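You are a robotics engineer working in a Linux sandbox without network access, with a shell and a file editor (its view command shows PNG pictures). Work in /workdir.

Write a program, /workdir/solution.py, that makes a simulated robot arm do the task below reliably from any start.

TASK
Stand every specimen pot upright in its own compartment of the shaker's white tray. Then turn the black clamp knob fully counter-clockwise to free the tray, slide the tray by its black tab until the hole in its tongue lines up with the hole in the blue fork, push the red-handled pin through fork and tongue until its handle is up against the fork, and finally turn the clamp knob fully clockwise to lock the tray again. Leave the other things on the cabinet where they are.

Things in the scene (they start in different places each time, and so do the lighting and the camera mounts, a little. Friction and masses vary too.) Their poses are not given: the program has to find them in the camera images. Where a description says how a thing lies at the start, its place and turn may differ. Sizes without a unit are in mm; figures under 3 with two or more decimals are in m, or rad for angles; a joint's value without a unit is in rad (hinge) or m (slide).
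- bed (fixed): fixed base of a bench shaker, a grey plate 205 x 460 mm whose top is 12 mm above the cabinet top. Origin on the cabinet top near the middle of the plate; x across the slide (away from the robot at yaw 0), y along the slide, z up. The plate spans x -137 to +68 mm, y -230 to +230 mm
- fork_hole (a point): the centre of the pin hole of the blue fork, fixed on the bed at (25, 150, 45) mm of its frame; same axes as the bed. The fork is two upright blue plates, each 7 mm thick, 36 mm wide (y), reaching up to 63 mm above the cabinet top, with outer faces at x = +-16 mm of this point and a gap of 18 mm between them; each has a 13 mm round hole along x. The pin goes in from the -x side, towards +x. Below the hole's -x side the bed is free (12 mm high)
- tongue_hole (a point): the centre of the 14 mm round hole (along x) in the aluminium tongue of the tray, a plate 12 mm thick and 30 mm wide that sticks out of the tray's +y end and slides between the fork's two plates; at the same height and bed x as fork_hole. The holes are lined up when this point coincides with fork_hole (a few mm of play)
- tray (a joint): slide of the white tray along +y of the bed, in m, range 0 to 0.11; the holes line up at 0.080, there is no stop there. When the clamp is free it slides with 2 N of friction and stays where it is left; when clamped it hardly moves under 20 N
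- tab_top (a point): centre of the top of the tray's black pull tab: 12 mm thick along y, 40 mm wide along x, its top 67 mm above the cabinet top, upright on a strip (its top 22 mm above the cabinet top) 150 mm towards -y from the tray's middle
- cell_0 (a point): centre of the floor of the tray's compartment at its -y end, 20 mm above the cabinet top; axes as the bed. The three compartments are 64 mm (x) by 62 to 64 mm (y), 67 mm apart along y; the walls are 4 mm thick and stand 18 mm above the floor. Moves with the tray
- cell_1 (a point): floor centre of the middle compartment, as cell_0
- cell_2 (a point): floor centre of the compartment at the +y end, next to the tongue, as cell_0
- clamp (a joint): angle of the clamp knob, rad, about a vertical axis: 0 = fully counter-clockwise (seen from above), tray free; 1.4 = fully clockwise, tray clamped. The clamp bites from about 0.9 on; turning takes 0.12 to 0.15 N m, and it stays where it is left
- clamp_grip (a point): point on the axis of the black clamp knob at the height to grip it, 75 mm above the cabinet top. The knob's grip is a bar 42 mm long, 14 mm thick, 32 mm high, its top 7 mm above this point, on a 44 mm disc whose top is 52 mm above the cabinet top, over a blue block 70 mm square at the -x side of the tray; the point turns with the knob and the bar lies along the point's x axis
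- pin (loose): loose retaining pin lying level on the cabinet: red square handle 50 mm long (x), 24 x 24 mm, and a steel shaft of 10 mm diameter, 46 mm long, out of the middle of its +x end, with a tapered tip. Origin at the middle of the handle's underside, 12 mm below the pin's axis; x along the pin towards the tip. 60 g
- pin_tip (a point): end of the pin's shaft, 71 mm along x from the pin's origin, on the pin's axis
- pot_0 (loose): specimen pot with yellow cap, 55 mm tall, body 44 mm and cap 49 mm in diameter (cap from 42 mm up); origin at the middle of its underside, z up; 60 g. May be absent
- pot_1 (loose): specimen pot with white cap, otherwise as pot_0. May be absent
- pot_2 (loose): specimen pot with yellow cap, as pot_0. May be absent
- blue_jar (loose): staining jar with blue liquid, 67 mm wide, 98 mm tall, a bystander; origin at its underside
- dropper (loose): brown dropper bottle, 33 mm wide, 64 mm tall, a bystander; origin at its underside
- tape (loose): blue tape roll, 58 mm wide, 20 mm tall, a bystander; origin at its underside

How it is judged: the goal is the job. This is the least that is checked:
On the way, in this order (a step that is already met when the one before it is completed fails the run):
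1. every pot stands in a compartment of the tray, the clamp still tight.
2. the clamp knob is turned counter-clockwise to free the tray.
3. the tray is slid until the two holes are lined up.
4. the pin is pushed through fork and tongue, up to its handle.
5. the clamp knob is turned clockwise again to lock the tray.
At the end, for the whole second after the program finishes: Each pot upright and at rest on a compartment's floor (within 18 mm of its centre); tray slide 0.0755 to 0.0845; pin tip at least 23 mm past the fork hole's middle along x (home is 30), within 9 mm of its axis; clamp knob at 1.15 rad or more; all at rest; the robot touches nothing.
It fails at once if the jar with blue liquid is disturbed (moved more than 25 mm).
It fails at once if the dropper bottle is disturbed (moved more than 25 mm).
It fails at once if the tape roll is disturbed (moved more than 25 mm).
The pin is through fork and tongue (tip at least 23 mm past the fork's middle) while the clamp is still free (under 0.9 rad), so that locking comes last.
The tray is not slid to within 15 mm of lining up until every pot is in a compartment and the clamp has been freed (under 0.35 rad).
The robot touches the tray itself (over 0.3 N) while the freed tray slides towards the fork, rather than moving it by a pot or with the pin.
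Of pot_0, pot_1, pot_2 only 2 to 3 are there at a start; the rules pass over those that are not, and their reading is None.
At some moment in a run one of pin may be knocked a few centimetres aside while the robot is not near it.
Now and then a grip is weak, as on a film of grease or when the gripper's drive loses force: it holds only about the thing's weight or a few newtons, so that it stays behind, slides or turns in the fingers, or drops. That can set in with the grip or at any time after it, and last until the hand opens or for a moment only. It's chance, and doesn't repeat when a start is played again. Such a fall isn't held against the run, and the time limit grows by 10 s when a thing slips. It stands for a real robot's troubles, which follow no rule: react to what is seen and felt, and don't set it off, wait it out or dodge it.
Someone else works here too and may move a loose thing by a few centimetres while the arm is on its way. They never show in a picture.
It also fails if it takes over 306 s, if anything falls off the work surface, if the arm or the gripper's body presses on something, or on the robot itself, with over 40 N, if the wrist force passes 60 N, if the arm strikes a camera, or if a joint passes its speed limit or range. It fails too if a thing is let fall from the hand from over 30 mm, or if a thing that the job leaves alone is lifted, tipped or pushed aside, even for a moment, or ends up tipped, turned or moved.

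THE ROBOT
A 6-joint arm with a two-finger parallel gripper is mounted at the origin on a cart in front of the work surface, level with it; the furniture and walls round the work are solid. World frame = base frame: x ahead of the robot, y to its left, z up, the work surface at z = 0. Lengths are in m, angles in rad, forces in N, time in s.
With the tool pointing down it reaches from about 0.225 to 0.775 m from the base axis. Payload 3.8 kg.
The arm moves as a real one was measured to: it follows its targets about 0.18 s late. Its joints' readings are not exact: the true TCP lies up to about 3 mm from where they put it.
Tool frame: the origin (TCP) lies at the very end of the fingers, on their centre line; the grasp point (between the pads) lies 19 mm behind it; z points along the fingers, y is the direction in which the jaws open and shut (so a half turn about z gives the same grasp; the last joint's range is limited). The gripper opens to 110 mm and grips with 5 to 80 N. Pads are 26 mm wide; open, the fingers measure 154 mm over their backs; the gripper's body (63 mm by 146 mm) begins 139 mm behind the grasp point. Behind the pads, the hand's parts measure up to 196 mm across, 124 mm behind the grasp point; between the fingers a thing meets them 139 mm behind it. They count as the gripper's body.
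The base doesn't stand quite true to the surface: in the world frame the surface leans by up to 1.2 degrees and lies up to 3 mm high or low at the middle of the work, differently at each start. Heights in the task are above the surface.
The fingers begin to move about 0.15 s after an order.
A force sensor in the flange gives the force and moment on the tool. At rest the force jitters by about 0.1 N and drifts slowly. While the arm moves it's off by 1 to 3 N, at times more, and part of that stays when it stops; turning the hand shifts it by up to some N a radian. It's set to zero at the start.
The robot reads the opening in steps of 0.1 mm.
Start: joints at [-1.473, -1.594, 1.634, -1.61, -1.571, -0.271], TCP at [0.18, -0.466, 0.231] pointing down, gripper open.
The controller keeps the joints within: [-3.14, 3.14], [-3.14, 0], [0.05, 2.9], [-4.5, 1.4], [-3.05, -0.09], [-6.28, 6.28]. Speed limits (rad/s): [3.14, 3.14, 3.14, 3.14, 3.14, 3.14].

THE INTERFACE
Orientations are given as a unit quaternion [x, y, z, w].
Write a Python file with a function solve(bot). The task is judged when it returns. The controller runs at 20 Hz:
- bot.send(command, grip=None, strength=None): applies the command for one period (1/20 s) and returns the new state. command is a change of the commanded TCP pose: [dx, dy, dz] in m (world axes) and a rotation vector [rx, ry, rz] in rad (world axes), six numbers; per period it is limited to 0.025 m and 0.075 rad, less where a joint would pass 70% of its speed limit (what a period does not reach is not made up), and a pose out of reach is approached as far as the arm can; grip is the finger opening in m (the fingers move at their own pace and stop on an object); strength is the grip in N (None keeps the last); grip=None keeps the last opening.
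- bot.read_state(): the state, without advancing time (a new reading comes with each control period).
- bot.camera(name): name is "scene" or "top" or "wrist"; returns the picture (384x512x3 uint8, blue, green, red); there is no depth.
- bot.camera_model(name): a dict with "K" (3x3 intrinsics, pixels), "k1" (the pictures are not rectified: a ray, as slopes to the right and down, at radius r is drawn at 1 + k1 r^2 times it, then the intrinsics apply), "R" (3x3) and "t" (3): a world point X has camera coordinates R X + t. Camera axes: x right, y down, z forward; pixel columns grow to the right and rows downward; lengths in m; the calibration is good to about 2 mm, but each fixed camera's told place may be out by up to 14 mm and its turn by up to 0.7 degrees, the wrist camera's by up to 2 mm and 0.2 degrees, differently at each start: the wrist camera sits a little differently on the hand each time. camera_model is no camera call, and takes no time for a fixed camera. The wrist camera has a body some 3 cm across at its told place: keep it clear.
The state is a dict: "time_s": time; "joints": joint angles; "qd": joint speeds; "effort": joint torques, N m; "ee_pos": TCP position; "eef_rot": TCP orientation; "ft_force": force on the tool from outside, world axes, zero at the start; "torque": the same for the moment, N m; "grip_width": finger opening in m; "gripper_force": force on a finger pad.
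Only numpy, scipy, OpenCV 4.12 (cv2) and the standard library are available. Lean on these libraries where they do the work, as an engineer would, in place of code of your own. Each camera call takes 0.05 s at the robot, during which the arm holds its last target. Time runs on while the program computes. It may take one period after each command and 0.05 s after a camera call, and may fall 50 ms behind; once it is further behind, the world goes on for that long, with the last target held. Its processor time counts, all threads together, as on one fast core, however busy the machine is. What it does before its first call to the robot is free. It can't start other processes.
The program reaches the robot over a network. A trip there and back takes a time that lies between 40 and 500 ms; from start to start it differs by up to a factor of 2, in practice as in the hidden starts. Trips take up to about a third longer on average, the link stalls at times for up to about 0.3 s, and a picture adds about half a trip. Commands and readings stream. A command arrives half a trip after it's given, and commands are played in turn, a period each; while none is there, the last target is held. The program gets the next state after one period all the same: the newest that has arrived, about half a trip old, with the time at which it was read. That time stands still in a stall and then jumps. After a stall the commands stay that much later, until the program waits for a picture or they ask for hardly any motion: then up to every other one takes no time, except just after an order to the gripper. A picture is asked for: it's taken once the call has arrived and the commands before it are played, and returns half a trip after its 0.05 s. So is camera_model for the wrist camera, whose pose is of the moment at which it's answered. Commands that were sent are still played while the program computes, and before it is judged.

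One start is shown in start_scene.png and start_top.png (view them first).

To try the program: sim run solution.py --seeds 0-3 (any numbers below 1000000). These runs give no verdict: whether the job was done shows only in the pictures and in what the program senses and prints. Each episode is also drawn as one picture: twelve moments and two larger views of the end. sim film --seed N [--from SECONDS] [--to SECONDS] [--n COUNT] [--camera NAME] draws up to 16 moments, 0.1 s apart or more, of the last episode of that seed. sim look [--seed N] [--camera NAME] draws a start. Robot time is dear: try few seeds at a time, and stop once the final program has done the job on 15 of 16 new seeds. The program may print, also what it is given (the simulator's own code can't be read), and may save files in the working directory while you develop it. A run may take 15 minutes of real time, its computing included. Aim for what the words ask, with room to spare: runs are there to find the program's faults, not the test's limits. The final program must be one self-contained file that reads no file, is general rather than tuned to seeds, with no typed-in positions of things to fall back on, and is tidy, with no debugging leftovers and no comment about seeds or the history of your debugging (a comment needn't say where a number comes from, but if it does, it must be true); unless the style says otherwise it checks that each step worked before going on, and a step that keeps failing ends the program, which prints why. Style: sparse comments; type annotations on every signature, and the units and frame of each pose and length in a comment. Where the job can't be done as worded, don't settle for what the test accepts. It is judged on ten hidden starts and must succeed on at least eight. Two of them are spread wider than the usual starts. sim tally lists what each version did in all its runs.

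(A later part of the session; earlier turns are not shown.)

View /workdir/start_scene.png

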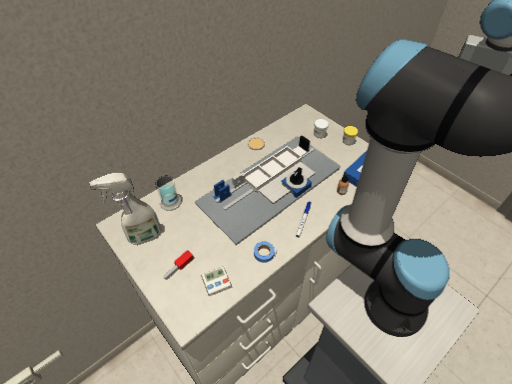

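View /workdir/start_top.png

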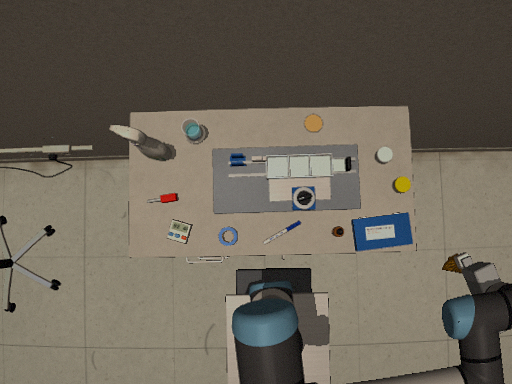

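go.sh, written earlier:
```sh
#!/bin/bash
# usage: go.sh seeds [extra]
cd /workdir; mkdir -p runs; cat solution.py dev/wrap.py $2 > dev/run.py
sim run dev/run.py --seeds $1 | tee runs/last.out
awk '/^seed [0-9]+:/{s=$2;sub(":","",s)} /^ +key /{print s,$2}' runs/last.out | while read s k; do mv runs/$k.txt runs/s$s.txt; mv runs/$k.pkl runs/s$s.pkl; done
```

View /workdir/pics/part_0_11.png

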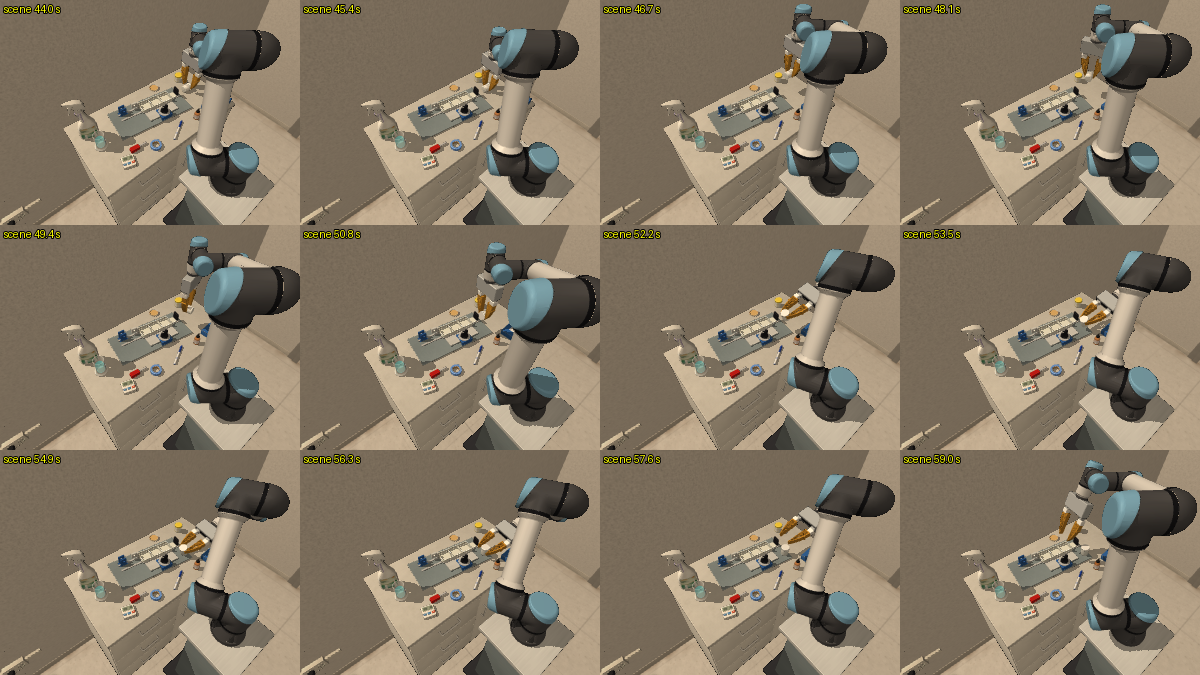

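```bash
cd /workdir; python3 - <<'E'
import sys;sys.path.insert(0,'dev')
from ed import *
rep("& (slope > 7)","& (slope > 2 + 0.012 * np.linalg.norm(profiles[:, 2:-2], axis=-1))")
between("    def load_pots","    def crosswise",'''    def load_pots(self, first: View) -> None:
        """`first` is the top picture of the start."""
        overview, pots = first, self.loose_pots(first)
        if len(pots) not in (2, 3):
            raise Failure(f"{len(pots)} pots seen instead of two or three")
        # The far compartment comes first, so that no pot is carried over another.
        empty, seated = list(reversed(range(len(pots)))), []
        for _ in range(len(pots) + TRIES):
            if len(pots) < len(empty):
                self.recover_pot(find_newcomers(first, overview, seated + pots, self.arm.last_held),
                                 seated + pots)
            elif self.pick_pot(pots, find_clutter(overview)) and self.place_pot(empty[0]):
                seated.append(self.cell(empty.pop(0)))
                pots.pop(0)
                if not empty:
                    self.loaded = True
                    return
                continue
            # With the arm back at its start, a top picture differs from the first only in what has moved.
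            self.arm.travel(np.linalg.inv(self.arm.frame) @ self.arm.start, 0.15)
            overview = self.overview()
            pots = self.loose_pots(overview)
        raise Failure("not every pot could be stood in a compartment")

''')
rep('''    def pick_pot(self, pot: Array, others: list[Array], clutter: Array) -> bool:
        """Hover over the pot until two pictures agree on its place, then grip and lift it."""
        arm = self.arm
        arm.open(0.1, wait=False)
        yaw, low = self.jaw_yaw(pot, others, clutter), False
''','''    def pick_pot(self, pots: list[Array], clutter: Array) -> bool:
        """Hover over the first pot until two pictures agree on its place, then grip and lift it.

        The places in `pots` are updated with what is seen on the way.
        """
        arm = self.arm
        arm.open(0.11, wait=False)
        pot, yaw, low = pots[0], self.jaw_yaw(pots[0], pots[1:], clutter), False
''')
between("            view = arm.look()\n            seen = find_cap(view, pot, 0.06, others)","            if low and not moved",'''            view = arm.look()
            seen = find_cap(view, pot, 0.06, pots[1:])
            if seen is None:
                if not low:
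                    return False
                low = False
                continue
            moved = np.linalg.norm(seen - pot) > 0.007
            pot = pots[0] = seen
''')
between("            if moved:\n                yaw = self.jaw_yaw(pot, others","    def place_pot",'''            for index in range(1, len(pots)):
                other = find_cap(view, pots[index], 0.05, pots[:index] + pots[index + 1:])
                if other is not None and np.linalg.norm(other - pots[index]) > 0.007:
                    pots[index], moved = other, True
            if moved:
                yaw = self.jaw_yaw(pot, pots[1:], clutter)
            low = True
        return False

''')
between("        arm.open(0.062)\n","            views = []\n",'''        arm.open(0.062)
        # A white cap is faint on the tray; from a second place the hand's shadow falls differently.
        for dy in (0, -0.05):
            arm.move(shifted(seat, dy=dy, dz=0.13 - POT_HOLD))
            arm.open(0.11)
            if find_cap(arm.look(), self.cell(index), 0.013) is not None:
                return True
        return False

    def recover_pot(self, places: list[Array], standing: list[Array]) -> None:
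        """Look for a dropped pot at the likeliest places and stand it on the bed."""
        arm = self.arm
        arm.open(0.11, wait=False)
        for place in places[:3]:
''')
rep("place, seated + pots)","place, standing)")
between("        grip = hand_pose(apply(pot, (0, 0, 0.01))","        arm.open(0.064, wait=False)",'''        point = apply(pot, (0, 0, 0.01)) - (0, 0, 0.01)
        # With the camera on the cap's side it ends up on top, and the hand can lean further.
        for yaw, most in ((heading + np.pi, np.radians(70)), (heading, np.radians(58))):
            grip = hand_pose(point, yaw)
            if (apply(arm.frame @ grip, HAND_CORNERS)[:, 0].max() < self.wall
                    and apply(grip, HAND_CORNERS)[:, 1].max() < PLATE[3] + 0.03):
                break
        else:
            raise Failure("a pot has dropped where there is no room for the hand")
''')
rep("lean = min(tilt, np.radians(70))","lean = min(tilt, most)")
save()
E
dev/go.sh 11,12,18,22 dev/x_drop.py | grep -v -E "key|printed|drawn"; for s in 11 12 18 22; do echo == $s; grep -v -E "jaw|match_tray|wall|grasp -> True|survey" runs/s$s.txt; done
```

```text
seed 11: ran (94.84 s, 5.04 s of it while the program computed)
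  peaks (forces smoothed over 0.04 s; joint_speed as a share of its limit): {'wrist_N': 27.0, 'joint_speed': 0.54}; upsets: ['pin knocked at 28.3 s']
    drop 1 -0.1
    Done: pots loaded, tray slid home, pinned and clamped
seed 12: ran (95.62 s, 4.97 s of it while the program computed)
  peaks (forces smoothed over 0.04 s; joint_speed as a share of its limit): {'wrist_N': 13.09, 'joint_speed': 0.54}; upsets: ['pin knocked at 10.5 s']
    drop 2 -0.246
    Done: pots loaded, tray slid home, pinned and clamped
seed 18: ran (114.37 s, 5.6 s of it while the program computed)
  peaks (forces smoothed over 0.04 s; joint_speed as a share of its limit): {'wrist_N': 18.82, 'joint_speed': 0.54}; upsets: ['pot_0 was moved 35 mm at 13.9 s', 'pin knocked at 20.9 s']
    drop 2 -0.264
    Done: pots loaded, tray slid home, pinned and clamped
seed 22: ran (87.68 s, 2.33 s of it while the program computed)
  peaks (forces smoothed over 0.04 s; joint_speed as a share of its limit): {'wrist_N': 1.83, 'joint_speed': 0.49}
    drop 1 -0.198
    Stopped: not every pot could be stood in a compartment
4 run
== 11
  12.1 find_pots -> [[ 110. -302.    0.], [  -6. -310.    0.]]
  15.1 find_cap -> [  -7.5 -310.8    0. ]
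  15.1 find_cap -> [ 112.  -302.5    0. ]
  16.5 find_cap -> [  -6.3 -310.8    0. ]
  20.2 pick_pot -> True
  22.3 place_pot -> False
  27.3 find_pots -> [[ 108. -302.    0.]]
  27.3 find_newcomers -> [[ -10.  -122.5   40. ], [ -27.5 -180.    40. ]]
  34.0 find_fallen_pot -> Fit(<[  -4.8 -115.3   42.2] y-90.9 p88.4> sl 0.0 sup 0.72)
  55.3 right_pot -> None
  60.3 find_pots -> [[ 108. -302.    0.], [ -88. -196.   12.]]
  64.7 find_cap -> [ -89.9 -195.1   12. ]
  64.7 find_cap -> None
  66.1 find_cap -> [ -89.9 -195.2   12. ]
  69.7 pick_pot -> True
  74.8 move -> False w=45.4 at <[  0.1 -52.6  48.8] y-90.0 p-0.0>
  77.3 find_cap -> [  0.5 -53.2  20. ]
  77.3 place_pot -> True
  80.7 find_cap -> [ 111.8 -303.8    0. ]
  82.1 find_cap -> [ 112.  -303.5    0. ]
  85.8 pick_pot -> True
  93.4 find_cap -> [  -0.4 -119.8   20. ]
  93.4 place_pot -> True
== 12
  12.1 find_pots -> [[  88. -286.    0.], [ -44. -304.    0.]]
  15.3 find_cap -> [  91.5 -284.9    0. ]
  15.3 find_cap -> [ -36.6 -302.7    0. ]
  16.8 find_cap -> [  91.8 -284.5    0. ]
  20.6 pick_pot -> True
  26.2 move -> False w=45.4 at <[  0.2 -21.1  47.6] y-90.0 p-0.0>
  28.7 find_cap -> [  0.5 -21.   20. ]
  28.7 place_pot -> True
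  31.0 find_cap -> [ -40.3 -304.5    0. ]
  32.5 find_cap -> [ -40.1 -304.4    0. ]
  36.3 pick_pot -> True
  38.3 place_pot -> False
  43.2 find_pots -> [[  2. -22.  12.]]
  43.2 find_newcomers -> [[  -7.5 -280.    40. ], [ -10. -220.   40.], [ -47.5 -325.    40. ]]
  50.1 find_fallen_pot -> Fit(<[  -0.9 -282.1   21.5] y-86.4 p86.3> sl 0.0 sup 0.69)
  72.2 right_pot -> None
  77.2 find_pots -> [[ -90. -202.   12.], [  2. -24.  12.]]
  80.3 find_cap -> [ -89.9 -203.4   12. ]
  81.8 find_cap -> [ -90.  -203.5   12. ]
  84.2 grasp -> False w=45.1 at <[ -90.  -203.5   40. ] y85.0 p0.0>
  86.7 pick_pot -> True
  91.6 move -> False w=44.4 at <[  0.4 -88.   48.2] y90.0 p0.0>
  94.2 find_cap -> [ -0.5 -87.6  20. ]
  94.2 place_pot -> True
== 18
  12.0 find_pots -> [[ -78. -304.    0.], [  76. -370.    0.], [  44. -294.    0.]]
  15.0 find_cap -> [  46.2 -293.8    0. ]
  15.0 find_cap -> [ -44.7 -285.3    0. ]
  15.0 find_cap -> [  81.4 -373.8    0. ]
  16.8 find_cap -> [  45.9 -293.6    0. ]
  20.5 pick_pot -> True
  26.3 move -> False w=46.2 at <[ 0.3 55.6 48.1] y-90.0 p0.0>
  28.6 find_cap -> [-0.3 55.3 20. ]
  28.6 place_pot -> True
  31.0 find_cap -> [ -47.7 -286.1    0. ]
  31.0 find_cap -> None
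  32.4 find_cap -> [ -47.4 -285.6    0. ]
  36.1 pick_pot -> True
  38.3 place_pot -> False
  43.2 find_pots -> [[  76. -370.    0.], [-4. 52. 12.]]
  43.2 find_newcomers -> [[  20.  -252.5   40. ], [  62.5 -295.    40. ]]
  49.7 find_fallen_pot -> Fit(<[  24.8 -254.2   18.1] y-3.4 p85.9> sl 0.0 sup 0.69)
  60.3 move -> False w=64.0 at <[  35.1 -255.5   10.8] y173.3 p0.1>
  74.9 right_pot -> None
  79.9 find_pots -> [[ -90. -198.   12.], [  76. -370.    0.], [-4. 52. 12.]]
  84.7 find_cap -> [ -89.8 -197.3   12. ]
  84.7 find_cap -> None
  86.2 find_cap -> [ -89.5 -196.8   12. ]
  89.7 pick_pot -> True
  94.6 move -> False w=44.4 at <[  0.4 -11.5  50.3] y-90.0 p-0.0>
  96.9 find_cap -> [  0.1 -12.6  20. ]
  96.9 place_pot -> True
  99.4 find_cap -> [  82.  -373.5    0. ]
 100.8 find_cap -> [  82.5 -372.9    0. ]
 104.4 pick_pot -> True
 110.4 move -> False w=44.7 at <[  0.2 -78.5  47.4] y-90.0 p-0.0>
 112.8 find_cap -> [  0.1 -79.   20. ]
 112.8 place_pot -> True
== 22
  12.1 find_pots -> [[-142. -290.    0.], [  18. -282.    0.], [ -68. -322.    0.]]
  14.8 find_cap -> [  19.5 -283.6    0. ]
  14.8 find_cap -> [-140.3 -290.7    0. ]
  14.8 find_cap -> None
  16.3 find_cap -> [  19.7 -283.3    0. ]
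  20.0 pick_pot -> True
  22.3 place_pot -> False
  26.3 find_pots -> [[  24. -202.   12.], [-142. -290.    0.], [ -68. -322.    0.]]
  30.3 find_cap -> None
  30.3 pick_pot -> False
  33.7 find_pots -> [[-142. -290.    0.], [  26. -202.   12.], [ -68. -322.    0.]]
  37.7 find_cap -> None
  37.7 pick_pot -> False
  41.2 find_pots -> [[-142. -290.    0.], [  24. -202.   12.], [ -68. -320.    0.]]
  45.2 find_cap -> None
  45.2 pick_pot -> False
  48.6 find_pots -> [[-142. -290.    0.], [  24. -202.   12.], [ -68. -322.    0.]]
  52.6 find_cap -> None
  52.6 pick_pot -> False
  56.0 find_pots -> [[-142. -290.    0.], [  26. -202.   12.], [ -68. -322.    0.]]
  60.0 find_cap -> None
  60.0 pick_pot -> False
  63.4 find_pots -> [[-142. -290.    0.], [  24. -202.   12.], [ -68. -322.    0.]]
  67.4 find_cap -> None
  67.4 pick_pot -> False
  70.9 find_pots -> [[-142. -290.    0.], [  24. -202.   12.], [ -68. -320.    0.]]
  74.9 find_cap -> None
  74.9 pick_pot -> False
  78.4 find_pots -> [[-142. -290.    0.], [  26. -202.   12.], [ -68. -322.    0.]]
  82.4 find_cap -> None
  82.4 pick_pot -> False
  85.8 find_pots -> [[-142. -290.    0.], [  24. -202.   12.], [ -68. -322.    0.]]
```

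```bash
cd /workdir; python3 dev/pk.py 11 12 18; python3 dev/tr.py 11 72.9 75.2 2; python3 dev/show.py 22 26 31
```

View /workdir/m.png

```text
11 [(42.9, 29), (75.5, 17)]
12 [(92.5, 15)]
18 [(27.1, 11), (61.1, 20), (95.4, 16)]
72.94 [  0.0 -52.5  72.2] -90.0 F [1.0 3.1 0.1] Tz 0.03 w 45.4 g 12.0
73.04 [ -0.0 -52.5  69.1] -90.0 F [1.2 3.4 0.2] Tz 0.03 w 45.4 g 12.0
73.14 [ -0.0 -52.5  65.9] -90.0 F [1.3 3.7 0.3] Tz 0.03 w 45.4 g 12.0
73.24 [ -0.0 -52.5  62.6] -90.0 F [ 1.0  3.4 -0.2] Tz 0.02 w 45.4 g 12.0
73.34 [ -0.0 -52.5  59.2] -90.0 F [ 1.2  3.5 -0.2] Tz 0.02 w 45.4 g 12.0
73.44 [ -0.0 -52.5  55.9] -90.0 F [1.3 3.8 0.5] Tz 0.01 w 45.4 g 12.0
73.54 [ -0.1 -52.5  53.1] -90.0 F [ 0.9  3.0 -0.0] Tz 0.01 w 45.4 g 12.0
73.64 [ -0.1 -52.5  51.7] -90.0 F [ 0.7  3.5 -0.5] Tz 0.03 w 45.4 g 12.0
73.74 [ -0.1 -52.5  51.2] -90.0 F [0.7 3.4 0.1] Tz 0.02 w 45.4 g 12.0
73.84 [ -0.1 -52.5  51.0] -90.0 F [ 1.1  3.8 -0.2] Tz 0.03 w 45.4 g 12.0
73.94 [ -0.0 -52.5  50.9] -90.0 F [1.2 3.7 0.5] Tz 0.03 w 45.4 g 12.0
74.04 [ -0.0 -52.5  50.6] -90.0 F [0.9 3.8 0.0] Tz 0.04 w 45.4 g 12.0
74.14 [ -0.0 -52.5  50.0] -90.0 F [1.0 3.4 0.1] Tz 0.03 w 45.4 g 12.0
74.24 [ -0.0 -52.5  49.3] -90.0 F [ 1.1  3.3 -0.1] Tz 0.04 w 45.4 g 12.0
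74.34 [  0.1 -52.6  48.9] -90.0 F [-1.7  3.2  8.1] Tz 0.01 w 45.4 g 12.0
74.44 [  0.3 -52.6  48.5] -90.0 F [-3.2  4.0 12.6] Tz 0.01 w 45.5 g 12.1
74.54 [  0.4 -52.6  48.3] -90.0 F [-4.2  4.2 15.3] Tz 0.00 w 45.5 g 12.1
74.64 [  0.3 -52.6  48.5] -90.0 F [-2.6  4.1  9.2] Tz 0.01 w 45.5 g 12.0
74.74 [  0.1 -52.6  48.7] -90.0 F [-0.2  3.2  2.1] Tz 0.00 w 45.4 g 12.0
74.84 [  0.0 -52.6  48.8] -90.0 F [0.7 3.4 0.5] Tz 0.03 w 45.4 g 12.0
74.94 [ -0.0 -52.6  48.9] -90.0 F [ 0.7  3.6 -0.5] Tz 0.02 w 45.4 g 12.0
75.04 [ -0.0 -52.6  48.9] -90.0 F [ 0.5  3.5 -0.3] Tz 0.02 w 45.4 g 12.0
75.14 [  0.0 -52.6  49.0] -90.0 F [ 0.6  3.6 -0.0] Tz 0.02 w 59.1 g 0.0
```

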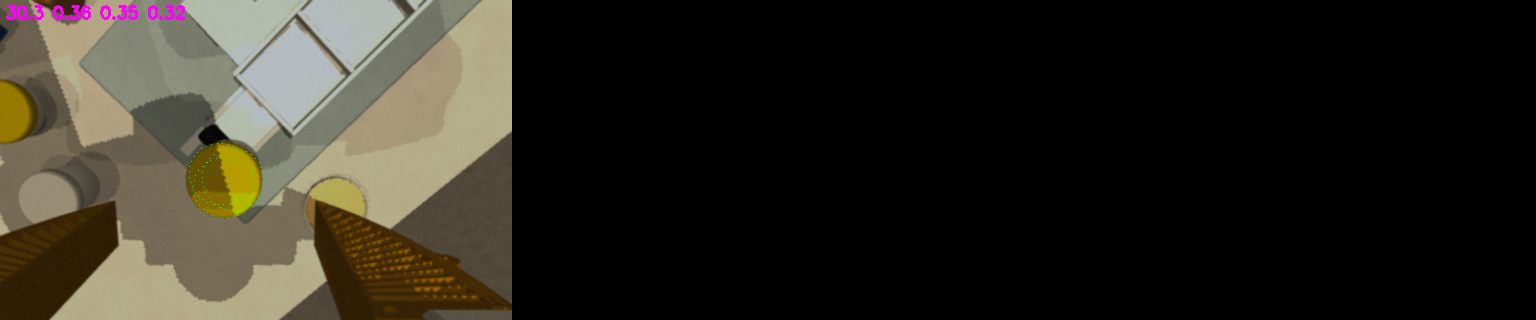

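```bash
cd /workdir; python3 - <<'E'
import sys;sys.path.insert(0,'dev')
from ed import *
rep("np.arange(0.022, 0.08, 0.005)","np.arange(0.022, 0.1, 0.005)")
rep("            elif self.pick_pot(pots, find_clutter(overview)) and self.place_pot(empty[0]):\n","""            elif (grip := self.approach_pot(pots, find_clutter(overview))) is None:
                self.recover_pot(pots[:1], seated + pots[1:])
            elif self.pick_pot(grip) and self.place_pot(empty[0]):
""")
rep('''    def pick_pot(self, pots: list[Array], clutter: Array) -> bool:
        """Hover over the first pot until two pictures agree on its place, then grip and lift it.

        The places in `pots` are updated with what is seen on the way.
''','''    def approach_pot(self, pots: list[Array], clutter: Array) -> Array | None:
        """Hover over the first pot until two pictures agree on its place; the TCP pose to grip it.

        The places in `pots` are updated with what is seen on the way.
''')
rep("                if not low:\n                    return False","                if not low:\n                    return None")
between("                grip = hand_pose(pot + (0, 0, POT_HOLD), yaw)","            for index in range(1","                return hand_pose(pot + (0, 0, POT_HOLD), yaw)\n")
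rep('''            low = True
        return False

''','''            low = True
        return None

    def pick_pot(self, grip: Array) -> bool:
        arm = self.arm
        if (arm.move(grip, speed=0.04, limit=6) and arm.take(2 * CAP_RADIUS, POT_OPENING)
                and arm.lift(CARRY_HEIGHT + POT_HOLD, 2 * CAP_RADIUS)):
            return True
        arm.open(POT_OPENING)
        return False

''')
rep('''        raise Failure("a pot has dropped and is not to be found")\n''','')
rep("        point = apply(pot, (0, 0, 0.01)) - (0, 0, 0.01)\n","        point = apply(pot, (0, 0, 0.01)) - (0, 0, 0.01)\n        point[2] = max(point[2], BED_TOP + 3 * MM)\n")
save()
E
sed -i "s/'pick_pot',/'approach_pot','pick_pot',/" dev/wrap.py
dev/go.sh 100-107 | grep -v -E "key|printed|drawn"; python3 dev/pk.py 10{0..7}; for s in 10{0..7}; do echo == $s; grep -E "survey|-> None|False|shortfall|knob_angle|find_pin|find_pots" runs/s$s.txt | grep -v -E "turn_knob|move -> False w=4[3-6]"; done
```

```text
seed 100: stopped at 72.03 s: the force at the wrist passed 60 N (72.03 s, 1.8 s of it while the program computed)
  peaks (forces smoothed over 0.04 s; joint_speed as a share of its limit): {'wrist_N': 68.66, 'joint_speed': 0.44}; upsets: ['pin knocked at 18.1 s']
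seed 101: ran (145.58 s, 2.17 s of it while the program computed)
  peaks (forces smoothed over 0.04 s; joint_speed as a share of its limit): {'wrist_N': 14.56, 'joint_speed': 0.46}; upsets: ['pin knocked at 30.2 s']
    Done: pots loaded, tray slid home, pinned and clamped
seed 102: ran (135.53 s, 1.99 s of it while the program computed)
  peaks (forces smoothed over 0.04 s; joint_speed as a share of its limit): {'wrist_N': 13.99, 'joint_speed': 0.37}; upsets: ['pot_1 was moved 26 mm at 13.5 s', 'pin knocked at 51.6 s']
    Done: pots loaded, tray slid home, pinned and clamped
seed 103: ran (75.44 s, 1.93 s of it while the program computed)
  peaks (forces smoothed over 0.04 s; joint_speed as a share of its limit): {'wrist_N': 12.84, 'joint_speed': 0.35}; upsets: ['pot_0 was moved 18 mm at 13.6 s', 'pin knocked at 33.0 s']
    Stopped: the pin is not in the top picture
seed 104: ran (172.32 s, 2.02 s of it while the program computed)
  peaks (forces smoothed over 0.04 s; joint_speed as a share of its limit): {'wrist_N': 18.43, 'joint_speed': 0.45}; upsets: ['pin knocked at 27.9 s']
    Done: pots loaded, tray slid home, pinned and clamped
seed 105: ran (223.91 s, 2.05 s of it while the program computed)
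  peaks (forces smoothed over 0.04 s; joint_speed as a share of its limit): {'wrist_N': 34.9, 'joint_speed': 0.46}; upsets: ['pot_0 was moved 29 mm at 17.5 s', 'pin knocked at 44.3 s']
    Stopped: the clamp knob does not turn to 1.4 rad
seed 106: ran (122.81 s, 2.06 s of it while the program computed)
  peaks (forces smoothed over 0.04 s; joint_speed as a share of its limit): {'wrist_N': 14.6, 'joint_speed': 0.35}; upsets: ['pin knocked at 49.0 s']
    Done: pots loaded, tray slid home, pinned and clamped
seed 107: stopped at 96.47 s: the force at the wrist passed 60 N (96.47 s, 1.81 s of it while the program computed)
  peaks (forces smoothed over 0.04 s; joint_speed as a share of its limit): {'wrist_N': 62.15, 'joint_speed': 0.44}; upsets: ['pin knocked at 17.6 s']
8 run
== 100
== 101
survey Fit(<[-1.7  1.   1. ] y-0.6 p-0.6> sl -0.3 sup 0.91) mount [1.3 1.6 0.1]
  11.9 find_pots -> [[-118. -286.    0.], [ -96. -374.    0.], [-210. -180.    0.]]
  14.6 find_cap -> None
  27.6 find_cap -> None
  65.7 knob_angle -> 1.3645
  75.4 knob_angle -> -0.0077
  86.5 tray_shortfall -> 0.0003
  94.8 find_pin -> Fit(<[-211.5  402.4    0. ] y113.2 p-0.0> sl 0.0 sup 0.72)
  96.6 find_pin -> Fit(<[-211.4  403.1    0. ] y113.0 p-0.0> sl 0.0 sup 0.87)
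 111.1 move -> False w=22.9 at <[-86.7 165.   17.1] y-180.0 p0.1>
 113.9 find_pin -> Fit(<[-85.  164.8  12. ] y1.5 p-0.0> sl 0.0 sup 0.83)
 115.7 find_pin -> Fit(<[-84.8 164.5  12. ] y-0.2 p-0.0> sl 0.0 sup 0.88)
 127.0 move -> False w=22.9 at <[-17.8 150.1  37.3] y-180.0 p-0.2>
 129.8 find_pin -> Fit(<[-16.2 149.3  33. ] y0.0 p-0.2> sl 0.0 sup 1.00)
 131.6 find_pin -> Fit(<[-15.5 149.2  33. ] y0.2 p-0.6> sl 0.0 sup 0.98)
 134.2 knob_angle -> -0.0054
 143.9 knob_angle -> 1.4037
== 102
survey Fit(<[-15.4 -12.3  -2.8] y-0.3 p0.4> sl 0.3 sup 0.94) mount [0.8 0.  0.7]
  11.8 find_pots -> [[ -56. -298.    0.], [  -4. -406.    0.]]
  48.2 knob_angle -> 1.2743
  57.8 knob_angle -> 0.0010
  69.2 tray_shortfall -> 0.0015
  78.3 tray_shortfall -> -0.0006
  86.2 find_pin -> Fit(<[-141.7  334.5    0. ] y114.4 p-0.0> sl 0.0 sup 0.94)
  88.0 find_pin -> Fit(<[-141.8  334.9    0. ] y114.4 p-0.0> sl 0.0 sup 0.94)
 101.9 move -> False w=22.9 at <[-86.7 165.1  16.6] y-180.0 p0.1>
 104.8 find_pin -> Fit(<[-84.5 164.6  12. ] y-0.5 p-0.0> sl 0.0 sup 0.75)
 106.6 find_pin -> Fit(<[-84.3 165.   12. ] y1.1 p-0.0> sl 0.0 sup 0.84)
 117.9 move -> False w=22.9 at <[-17.8 150.3  37.2] y-180.0 p-0.2>
 120.9 find_pin -> Fit(<[-16.3 149.2  33. ] y-0.1 p-0.4> sl 0.0 sup 1.00)
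 122.7 find_pin -> Fit(<[-16.  149.4  33. ] y-0.1 p0.1> sl 0.0 sup 0.96)
 125.3 knob_angle -> -0.0039
 133.9 knob_angle -> 1.3927
== 103
survey Fit(<[ -5.1 -26.8  -1.6] y-0.5 p-0.1> sl 0.1 sup 0.91) mount [2.5 1.1 0.7]
  12.1 find_pots -> [[ -44. -298.    0.], [ -78. -366.    0.]]
  49.3 knob_angle -> 1.2636
  58.8 knob_angle -> 0.0011
  69.5 tray_shortfall -> 0.0003
== 104
survey Fit(<[12.5 -9.9 -0.7] y-0.5 p0.9> sl 0.7 sup 0.89) mount [0.8 1.8 0.6]
  12.2 find_pots -> [[ -62. -340.    0.], [-140. -366.    0.]]
  50.4 knob_angle -> 1.2882
  60.0 knob_angle -> -0.0070
  71.3 tray_shortfall -> 0.0003
  79.6 find_pin -> Fit(<[-130.3  391.1    0. ] y76.0 p-0.0> sl 0.0 sup 0.98)
  81.5 find_pin -> Fit(<[-130.4  391.2    0. ] y76.1 p-0.0> sl 0.0 sup 0.83)
  98.9 find_pin -> Fit(<[-84.7 164.7  12. ] y1.2 p-0.0> sl 0.0 sup 0.87)
 100.9 find_pin -> Fit(<[-84.4 164.6  12. ] y-0.2 p-0.0> sl 0.0 sup 0.80)
 112.4 move -> False w=22.9 at <[-17.9 150.1  37.4] y-180.0 p-0.2>
 115.3 find_pin -> Fit(<[-16.3 149.2  33. ] y0.6 p-0.8> sl 0.0 sup 0.97)
 117.3 find_pin -> Fit(<[-20.3 149.2  33. ] y0.4 p-0.6> sl 0.0 sup 0.86)
 120.8 move -> False w=22.6 at <[-21.5 149.5  37.7] y-179.6 p-0.1>
 123.7 find_pin -> Fit(<[-18.  148.8  33. ] y0.1 p-0.6> sl 0.0 sup 1.00)
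 125.6 find_pin -> Fit(<[-22.4 148.8  33. ] y0.4 p-0.8> sl 0.0 sup 0.91)
 129.3 move -> False w=22.5 at <[-22.3 149.4  37.8] y-179.6 p-0.1>
 132.3 find_pin -> Fit(<[-16.2 148.5  33. ] y0.0 p-0.3> sl 0.0 sup 1.00)
 134.2 find_pin -> Fit(<[-20.5 148.6  33. ] y0.5 p-0.9> sl 0.0 sup 0.91)
 137.6 move -> False w=22.5 at <[-22.3 149.2  37.7] y-179.5 p-0.1>
 140.6 find_pin -> Fit(<[-16.3 148.3  33. ] y0.6 p-0.2> sl 0.0 sup 0.95)
 142.6 find_pin -> Fit(<[-20.4 148.4  33. ] y0.6 p-0.5> sl 0.0 sup 0.85)
 146.0 move -> False w=22.5 at <[-22.1 149.1  37.7] y-179.4 p-0.1>
 148.9 find_pin -> Fit(<[-16.2 148.1  33. ] y0.3 p-0.8> sl 0.0 sup 0.97)
 150.9 find_pin -> Fit(<[-20.4 148.3  33. ] y0.3 p-0.8> sl 0.0 sup 0.89)
 154.3 move -> False w=22.5 at <[-22.1 149.1  37.7] y-179.6 p-0.1>
 157.2 find_pin -> Fit(<[-16.2 147.9  33. ] y0.1 p-0.5> sl 0.0 sup 0.98)
 159.1 find_pin -> Fit(<[-15.5 148.2  33. ] y0.9 p-0.8> sl 0.0 sup 1.00)
 161.9 knob_angle -> 0.0015
 170.6 knob_angle -> 1.3989
== 105
survey Fit(<[-16.3 -25.4   1.8] y0.4 p1.1> sl 0.2 sup 0.73) mount [-2.4  0.5 -0.3]
  11.7 find_pots -> [[-192. -154.    0.], [-122. -356.    0.], [ -14. -334.    0.]]
  14.3 find_cap -> None
  14.3 find_cap -> None
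  38.2 grasp -> False w=46.5 at <[ -20.4 -323.9   28. ] y45.0 p-0.0>
  70.4 knob_angle -> 1.0802
  79.7 knob_angle -> 0.0237
  89.4 tray_shortfall -> 0.0009
  97.7 find_pin -> Fit(<[-131.2  377.6    0. ] y93.6 p-0.0> sl 0.0 sup 0.88)
  99.5 find_pin -> Fit(<[-131.4  377.9    0. ] y93.3 p-0.0> sl 0.0 sup 0.74)
 115.1 move -> False w=22.9 at <[-86.7 165.   16.6] y-180.0 p0.1>
 118.1 find_pin -> Fit(<[-84.3 159.2  12. ] y2.0 p-0.0> sl 0.0 sup 0.93)
 119.9 find_pin -> Fit(<[-83.9 159.4  12. ] y1.9 p-0.0> sl 0.0 sup 0.83)
 128.0 move -> False w=22.9 at <[-54.  152.4  37. ] y-180.0 p-0.3>
 132.5 move -> False w=22.9 at <[-85.6 159.2  16.9] y-178.1 p0.1>
 135.3 find_pin -> Fit(<[-83.  153.6  12. ] y4.5 p-0.0> sl 0.0 sup 0.92)
 137.1 find_pin -> Fit(<[-82.5 153.7  12. ] y4.5 p-0.0> sl 0.0 sup 0.93)
 145.2 move -> False w=22.9 at <[-54.  152.3  37. ] y-180.0 p-0.3>
 149.8 move -> False w=22.9 at <[-84.2 153.5  16.9] y-175.5 p0.1>
 152.6 find_pin -> Fit(<[-81.4 147.7  12. ] y5.0 p-0.0> sl 0.0 sup 0.79)
 154.4 find_pin -> Fit(<[-81.1 147.9  12. ] y5.3 p-0.0> sl 0.0 sup 0.79)
 166.9 move -> False w=22.9 at <[-17.9 153.4  38.5] y-179.9 p-0.2>
 169.7 find_pin -> Fit(<[-16.3 148.3  33. ] y-0.0 p-0.1> sl 0.0 sup 1.00)
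 171.5 find_pin -> Fit(<[-18.4 148.2  33. ] y0.2 p-0.6> sl 0.0 sup 0.87)
 174.1 knob_angle -> 0.0275
 183.8 knob_angle -> 1.0874
 191.9 knob_angle -> 1.1216
 199.9 knob_angle -> 1.0990
 208.0 knob_angle -> 1.1007
 216.0 knob_angle -> 1.1039
== 106
survey Fit(<[1.6 6.2 1. ] y-0.0 p-0.5> sl 0.3 sup 0.95) mount [ 2.5  0.6 -0.1]
  11.7 find_pots -> [[ -34. -336.    0.], [  20. -272.    0.]]
  47.7 knob_angle -> 1.2703
  57.3 knob_angle -> 0.0026
  67.6 tray_shortfall -> 0.0005
  75.6 find_pin -> Fit(<[-138.9  339.     0. ] y-109.0 p-0.0> sl 0.0 sup 0.80)
  77.4 find_pin -> Fit(<[-139.  339.    0.] y-108.8 p-0.0> sl 0.0 sup 0.72)
  92.0 find_pin -> Fit(<[-85.2 164.8  12. ] y1.3 p-0.0> sl 0.0 sup 0.86)
  93.8 find_pin -> Fit(<[-84.9 165.2  12. ] y1.0 p-0.0> sl 0.0 sup 0.68)
 105.4 move -> False w=22.9 at <[-17.9 150.4  37.3] y-180.0 p-0.2>
 108.2 find_pin -> Fit(<[-16.4 149.3  33. ] y0.7 p0.2> sl 0.0 sup 0.98)
 110.0 find_pin -> Fit(<[-15.8 149.5  33. ] y0.8 p-0.5> sl 0.0 sup 0.97)
 112.6 knob_angle -> -0.0014
 121.2 knob_angle -> 1.3974
== 107
Traceback (most recent call last):
  File "/workdir/dev/pk.py", line 3, in <module>
    d=pickle.load(open(f'/workdir/runs/s{n}.pkl','rb'));t=np.array([s['time_s'] for s in d['log']]);F=np.array([s['ft_force'] for s in d['log']])
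                  ~~~~^^^^^^^^^^^^^^^^^^^^^^^^^^^^^^^^
FileNotFoundError: [Errno 2] No such file or directory: '/workdir/runs/s100.pkl'
grep: runs/s100.txt: No such file or directory
grep: runs/s107.txt: No such file or directory
```

```bash
cd /workdir; ls -t runs | head -20; sim film --seed 100 --from 55 --to 72 --n 12 --camera wrist; sim film --seed 107 --from 80 --to 96.4 --n 12 --camera wrist; ls -t pics | head -12; python3 - <<'E'
import pickle,cv2,numpy as np
ims=[]
for s in (103,105):
    d=pickle.load(open(f'/workdir/runs/s{s}.pkl','rb'));ims.append(np.hstack([cv2.resize(cv2.imdecode(d['pics'][k][2],1)[60:320,60:460],None,fx=2,fy=2) for k in (0,-1)]))
cv2.imwrite('/workdir/m2.png',np.vstack(ims))
E
python3 dev/show.py 105 0 12
```

View /workdir/m2.png

View /workdir/m.png

```text
last.out
s105.pkl
s105.txt
s104.pkl
s104.txt
s106.pkl
s106.txt
s101.pkl
s101.txt
s102.pkl
s102.txt
s103.pkl
s103.txt
s18.pkl
s18.txt
s12.pkl
s12.txt
s11.pkl
s11.txt
s22.pkl
picture: /workdir/pics/part_1_100.png
picture: /workdir/pics/part_2_107.png
part_2_107.png
part_1_100.png
film_53_107.png
film_53_106.png
film_53_105.png
film_53_104.png
film_53_103.png
film_53_102.png
film_53_101.png
film_53_100.png
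film_45_22.png
film_45_18.png
```

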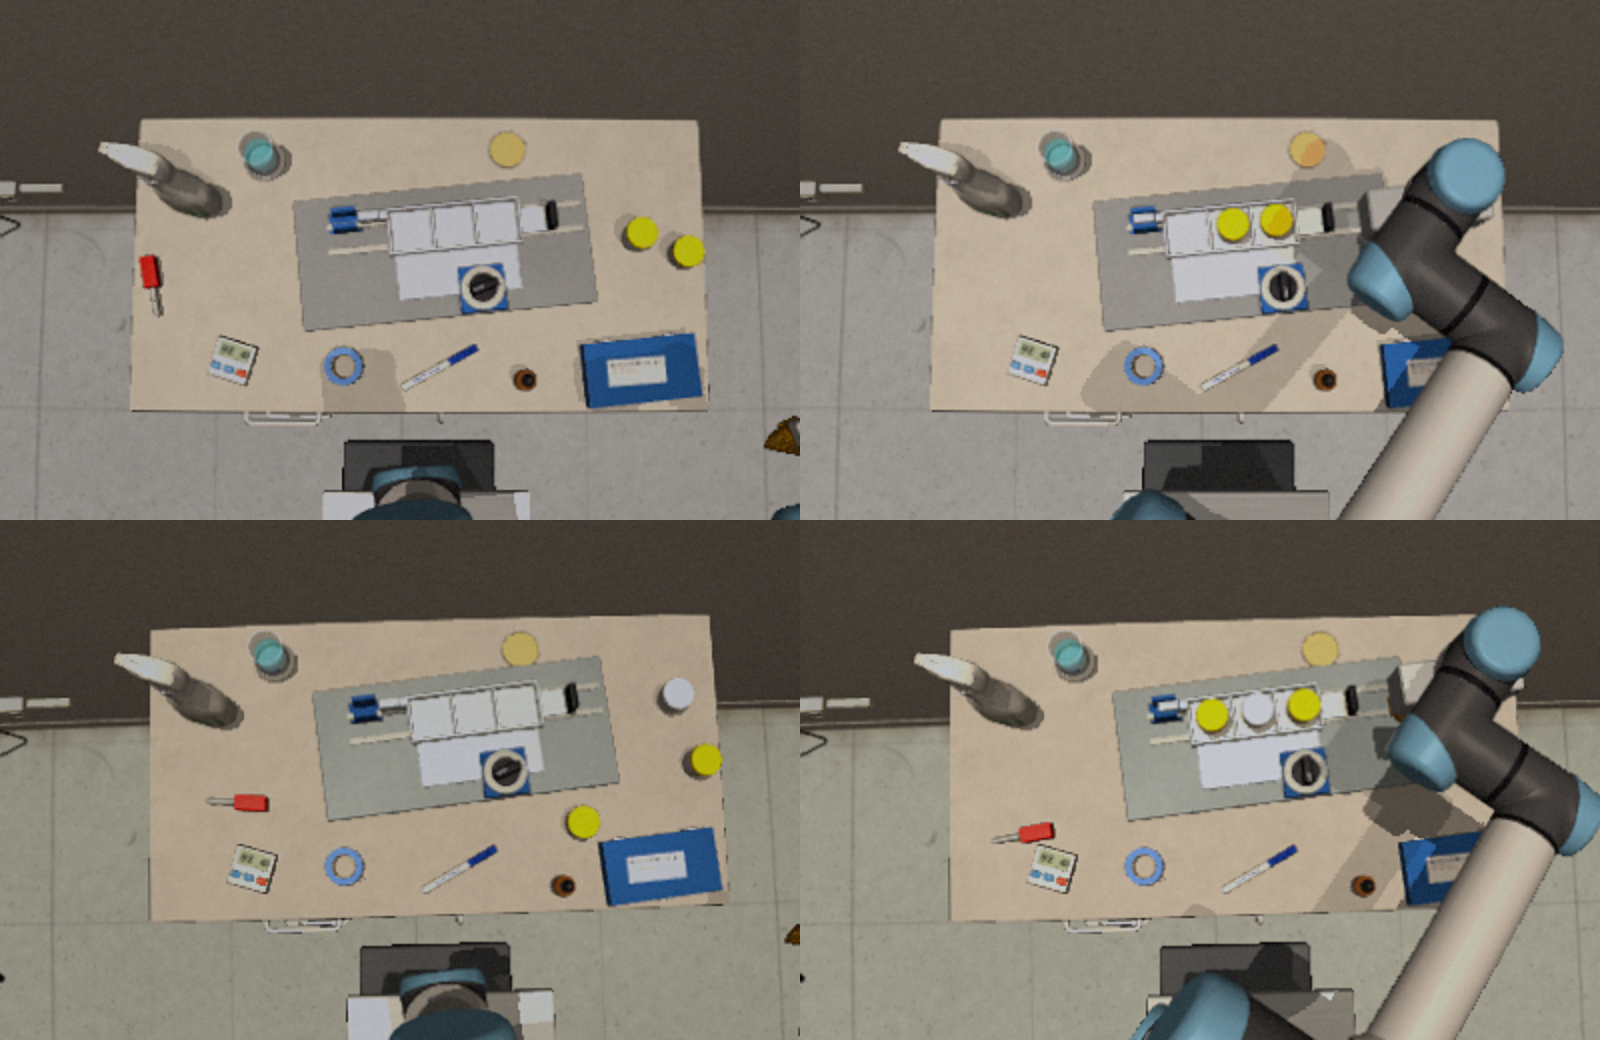

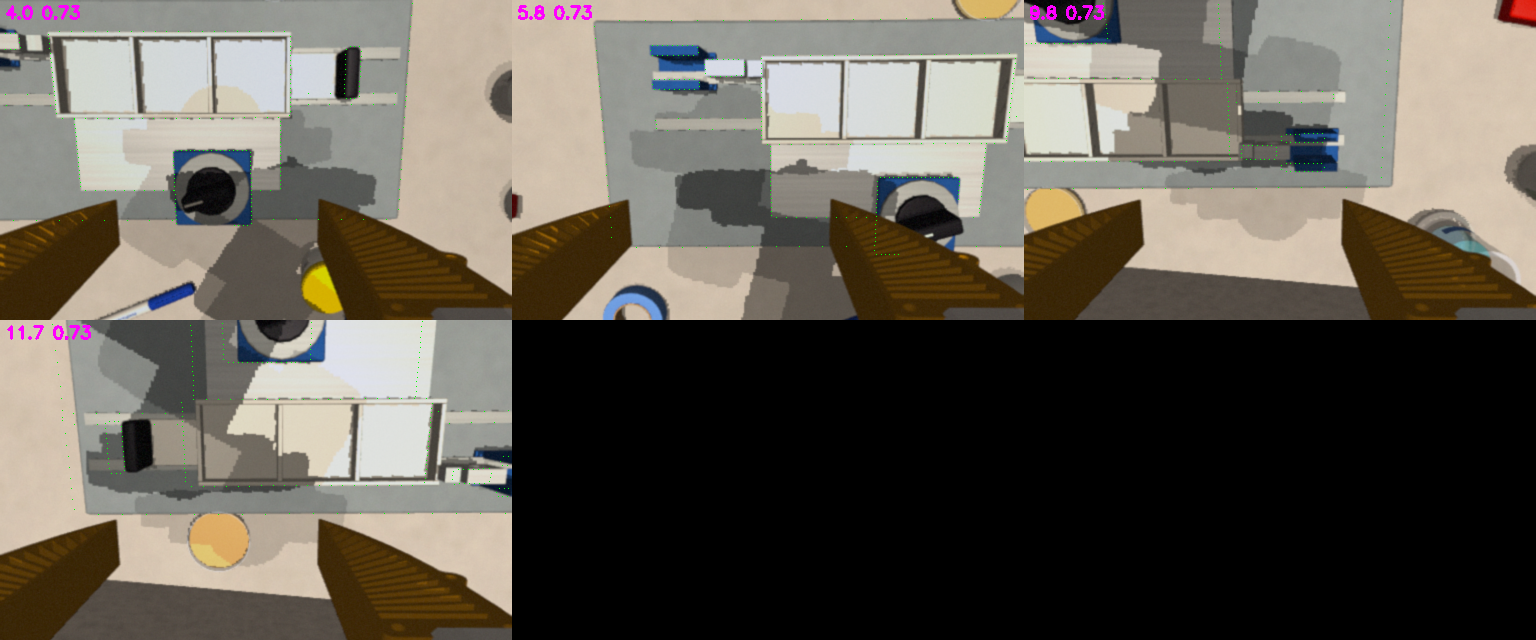

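View /workdir/pics/part_1_100.png

View /workdir/pics/part_2_107.png

```bash
cd /workdir; sim film --seed 103 --from 32.8 --to 34.2 --n 8 --camera top
```

View /workdir/pics/part_3_103.png

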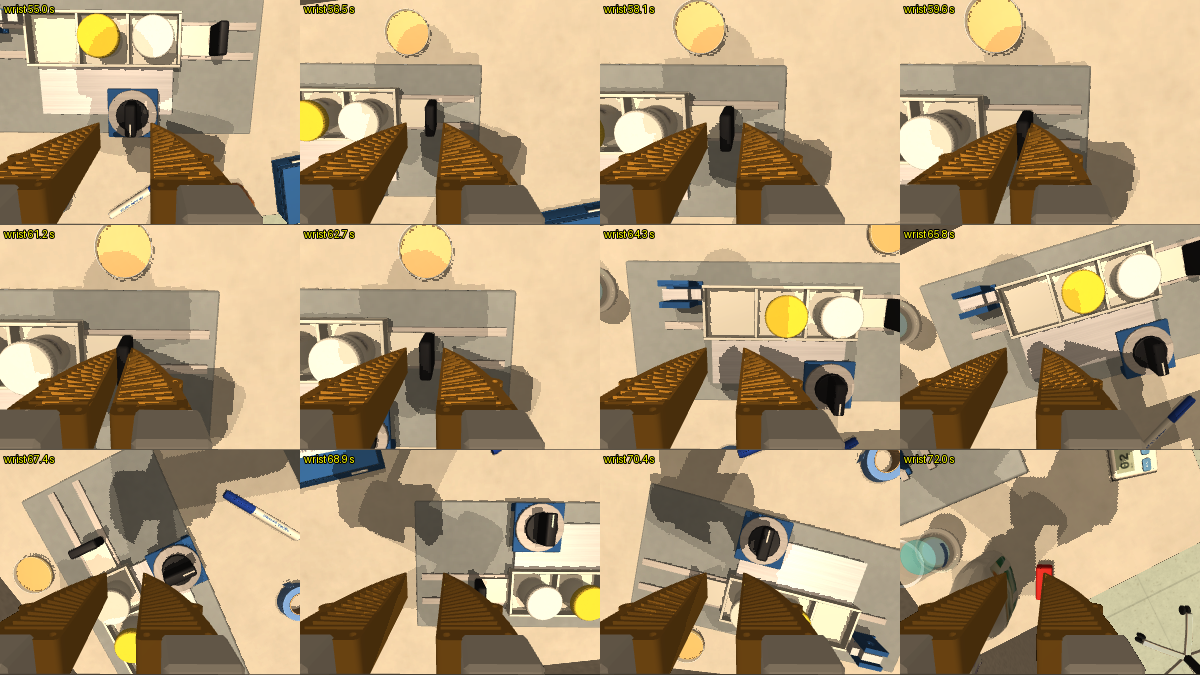

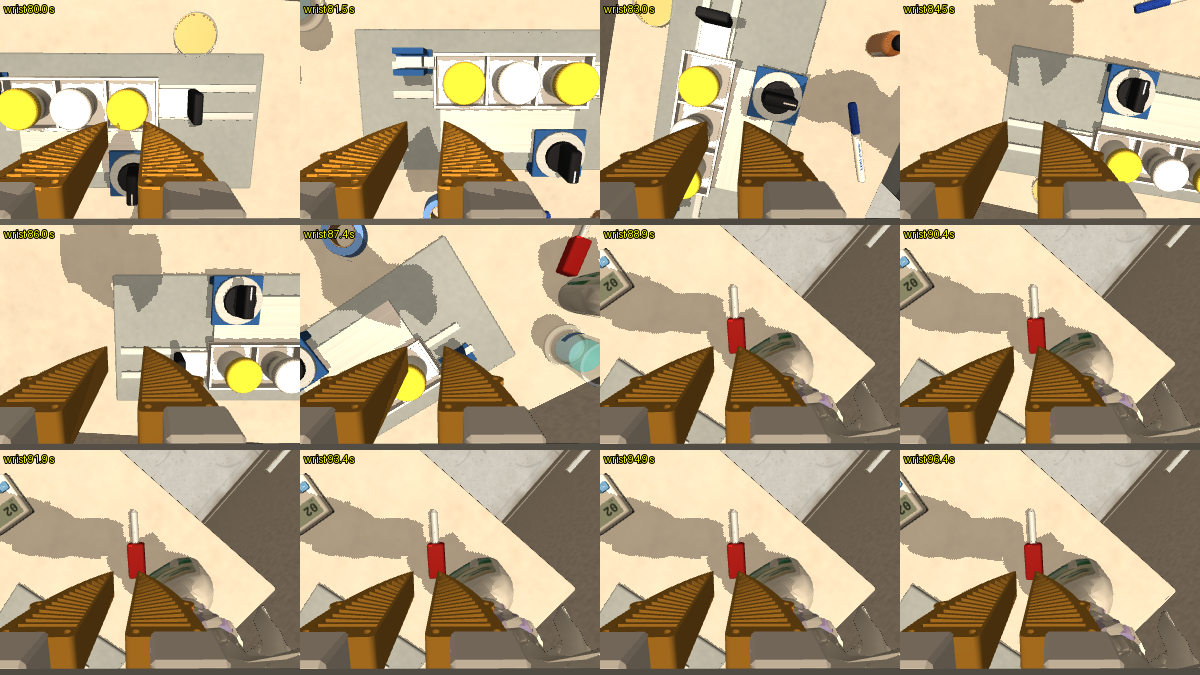

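```text
picture: /workdir/pics/part_3_103.png
```

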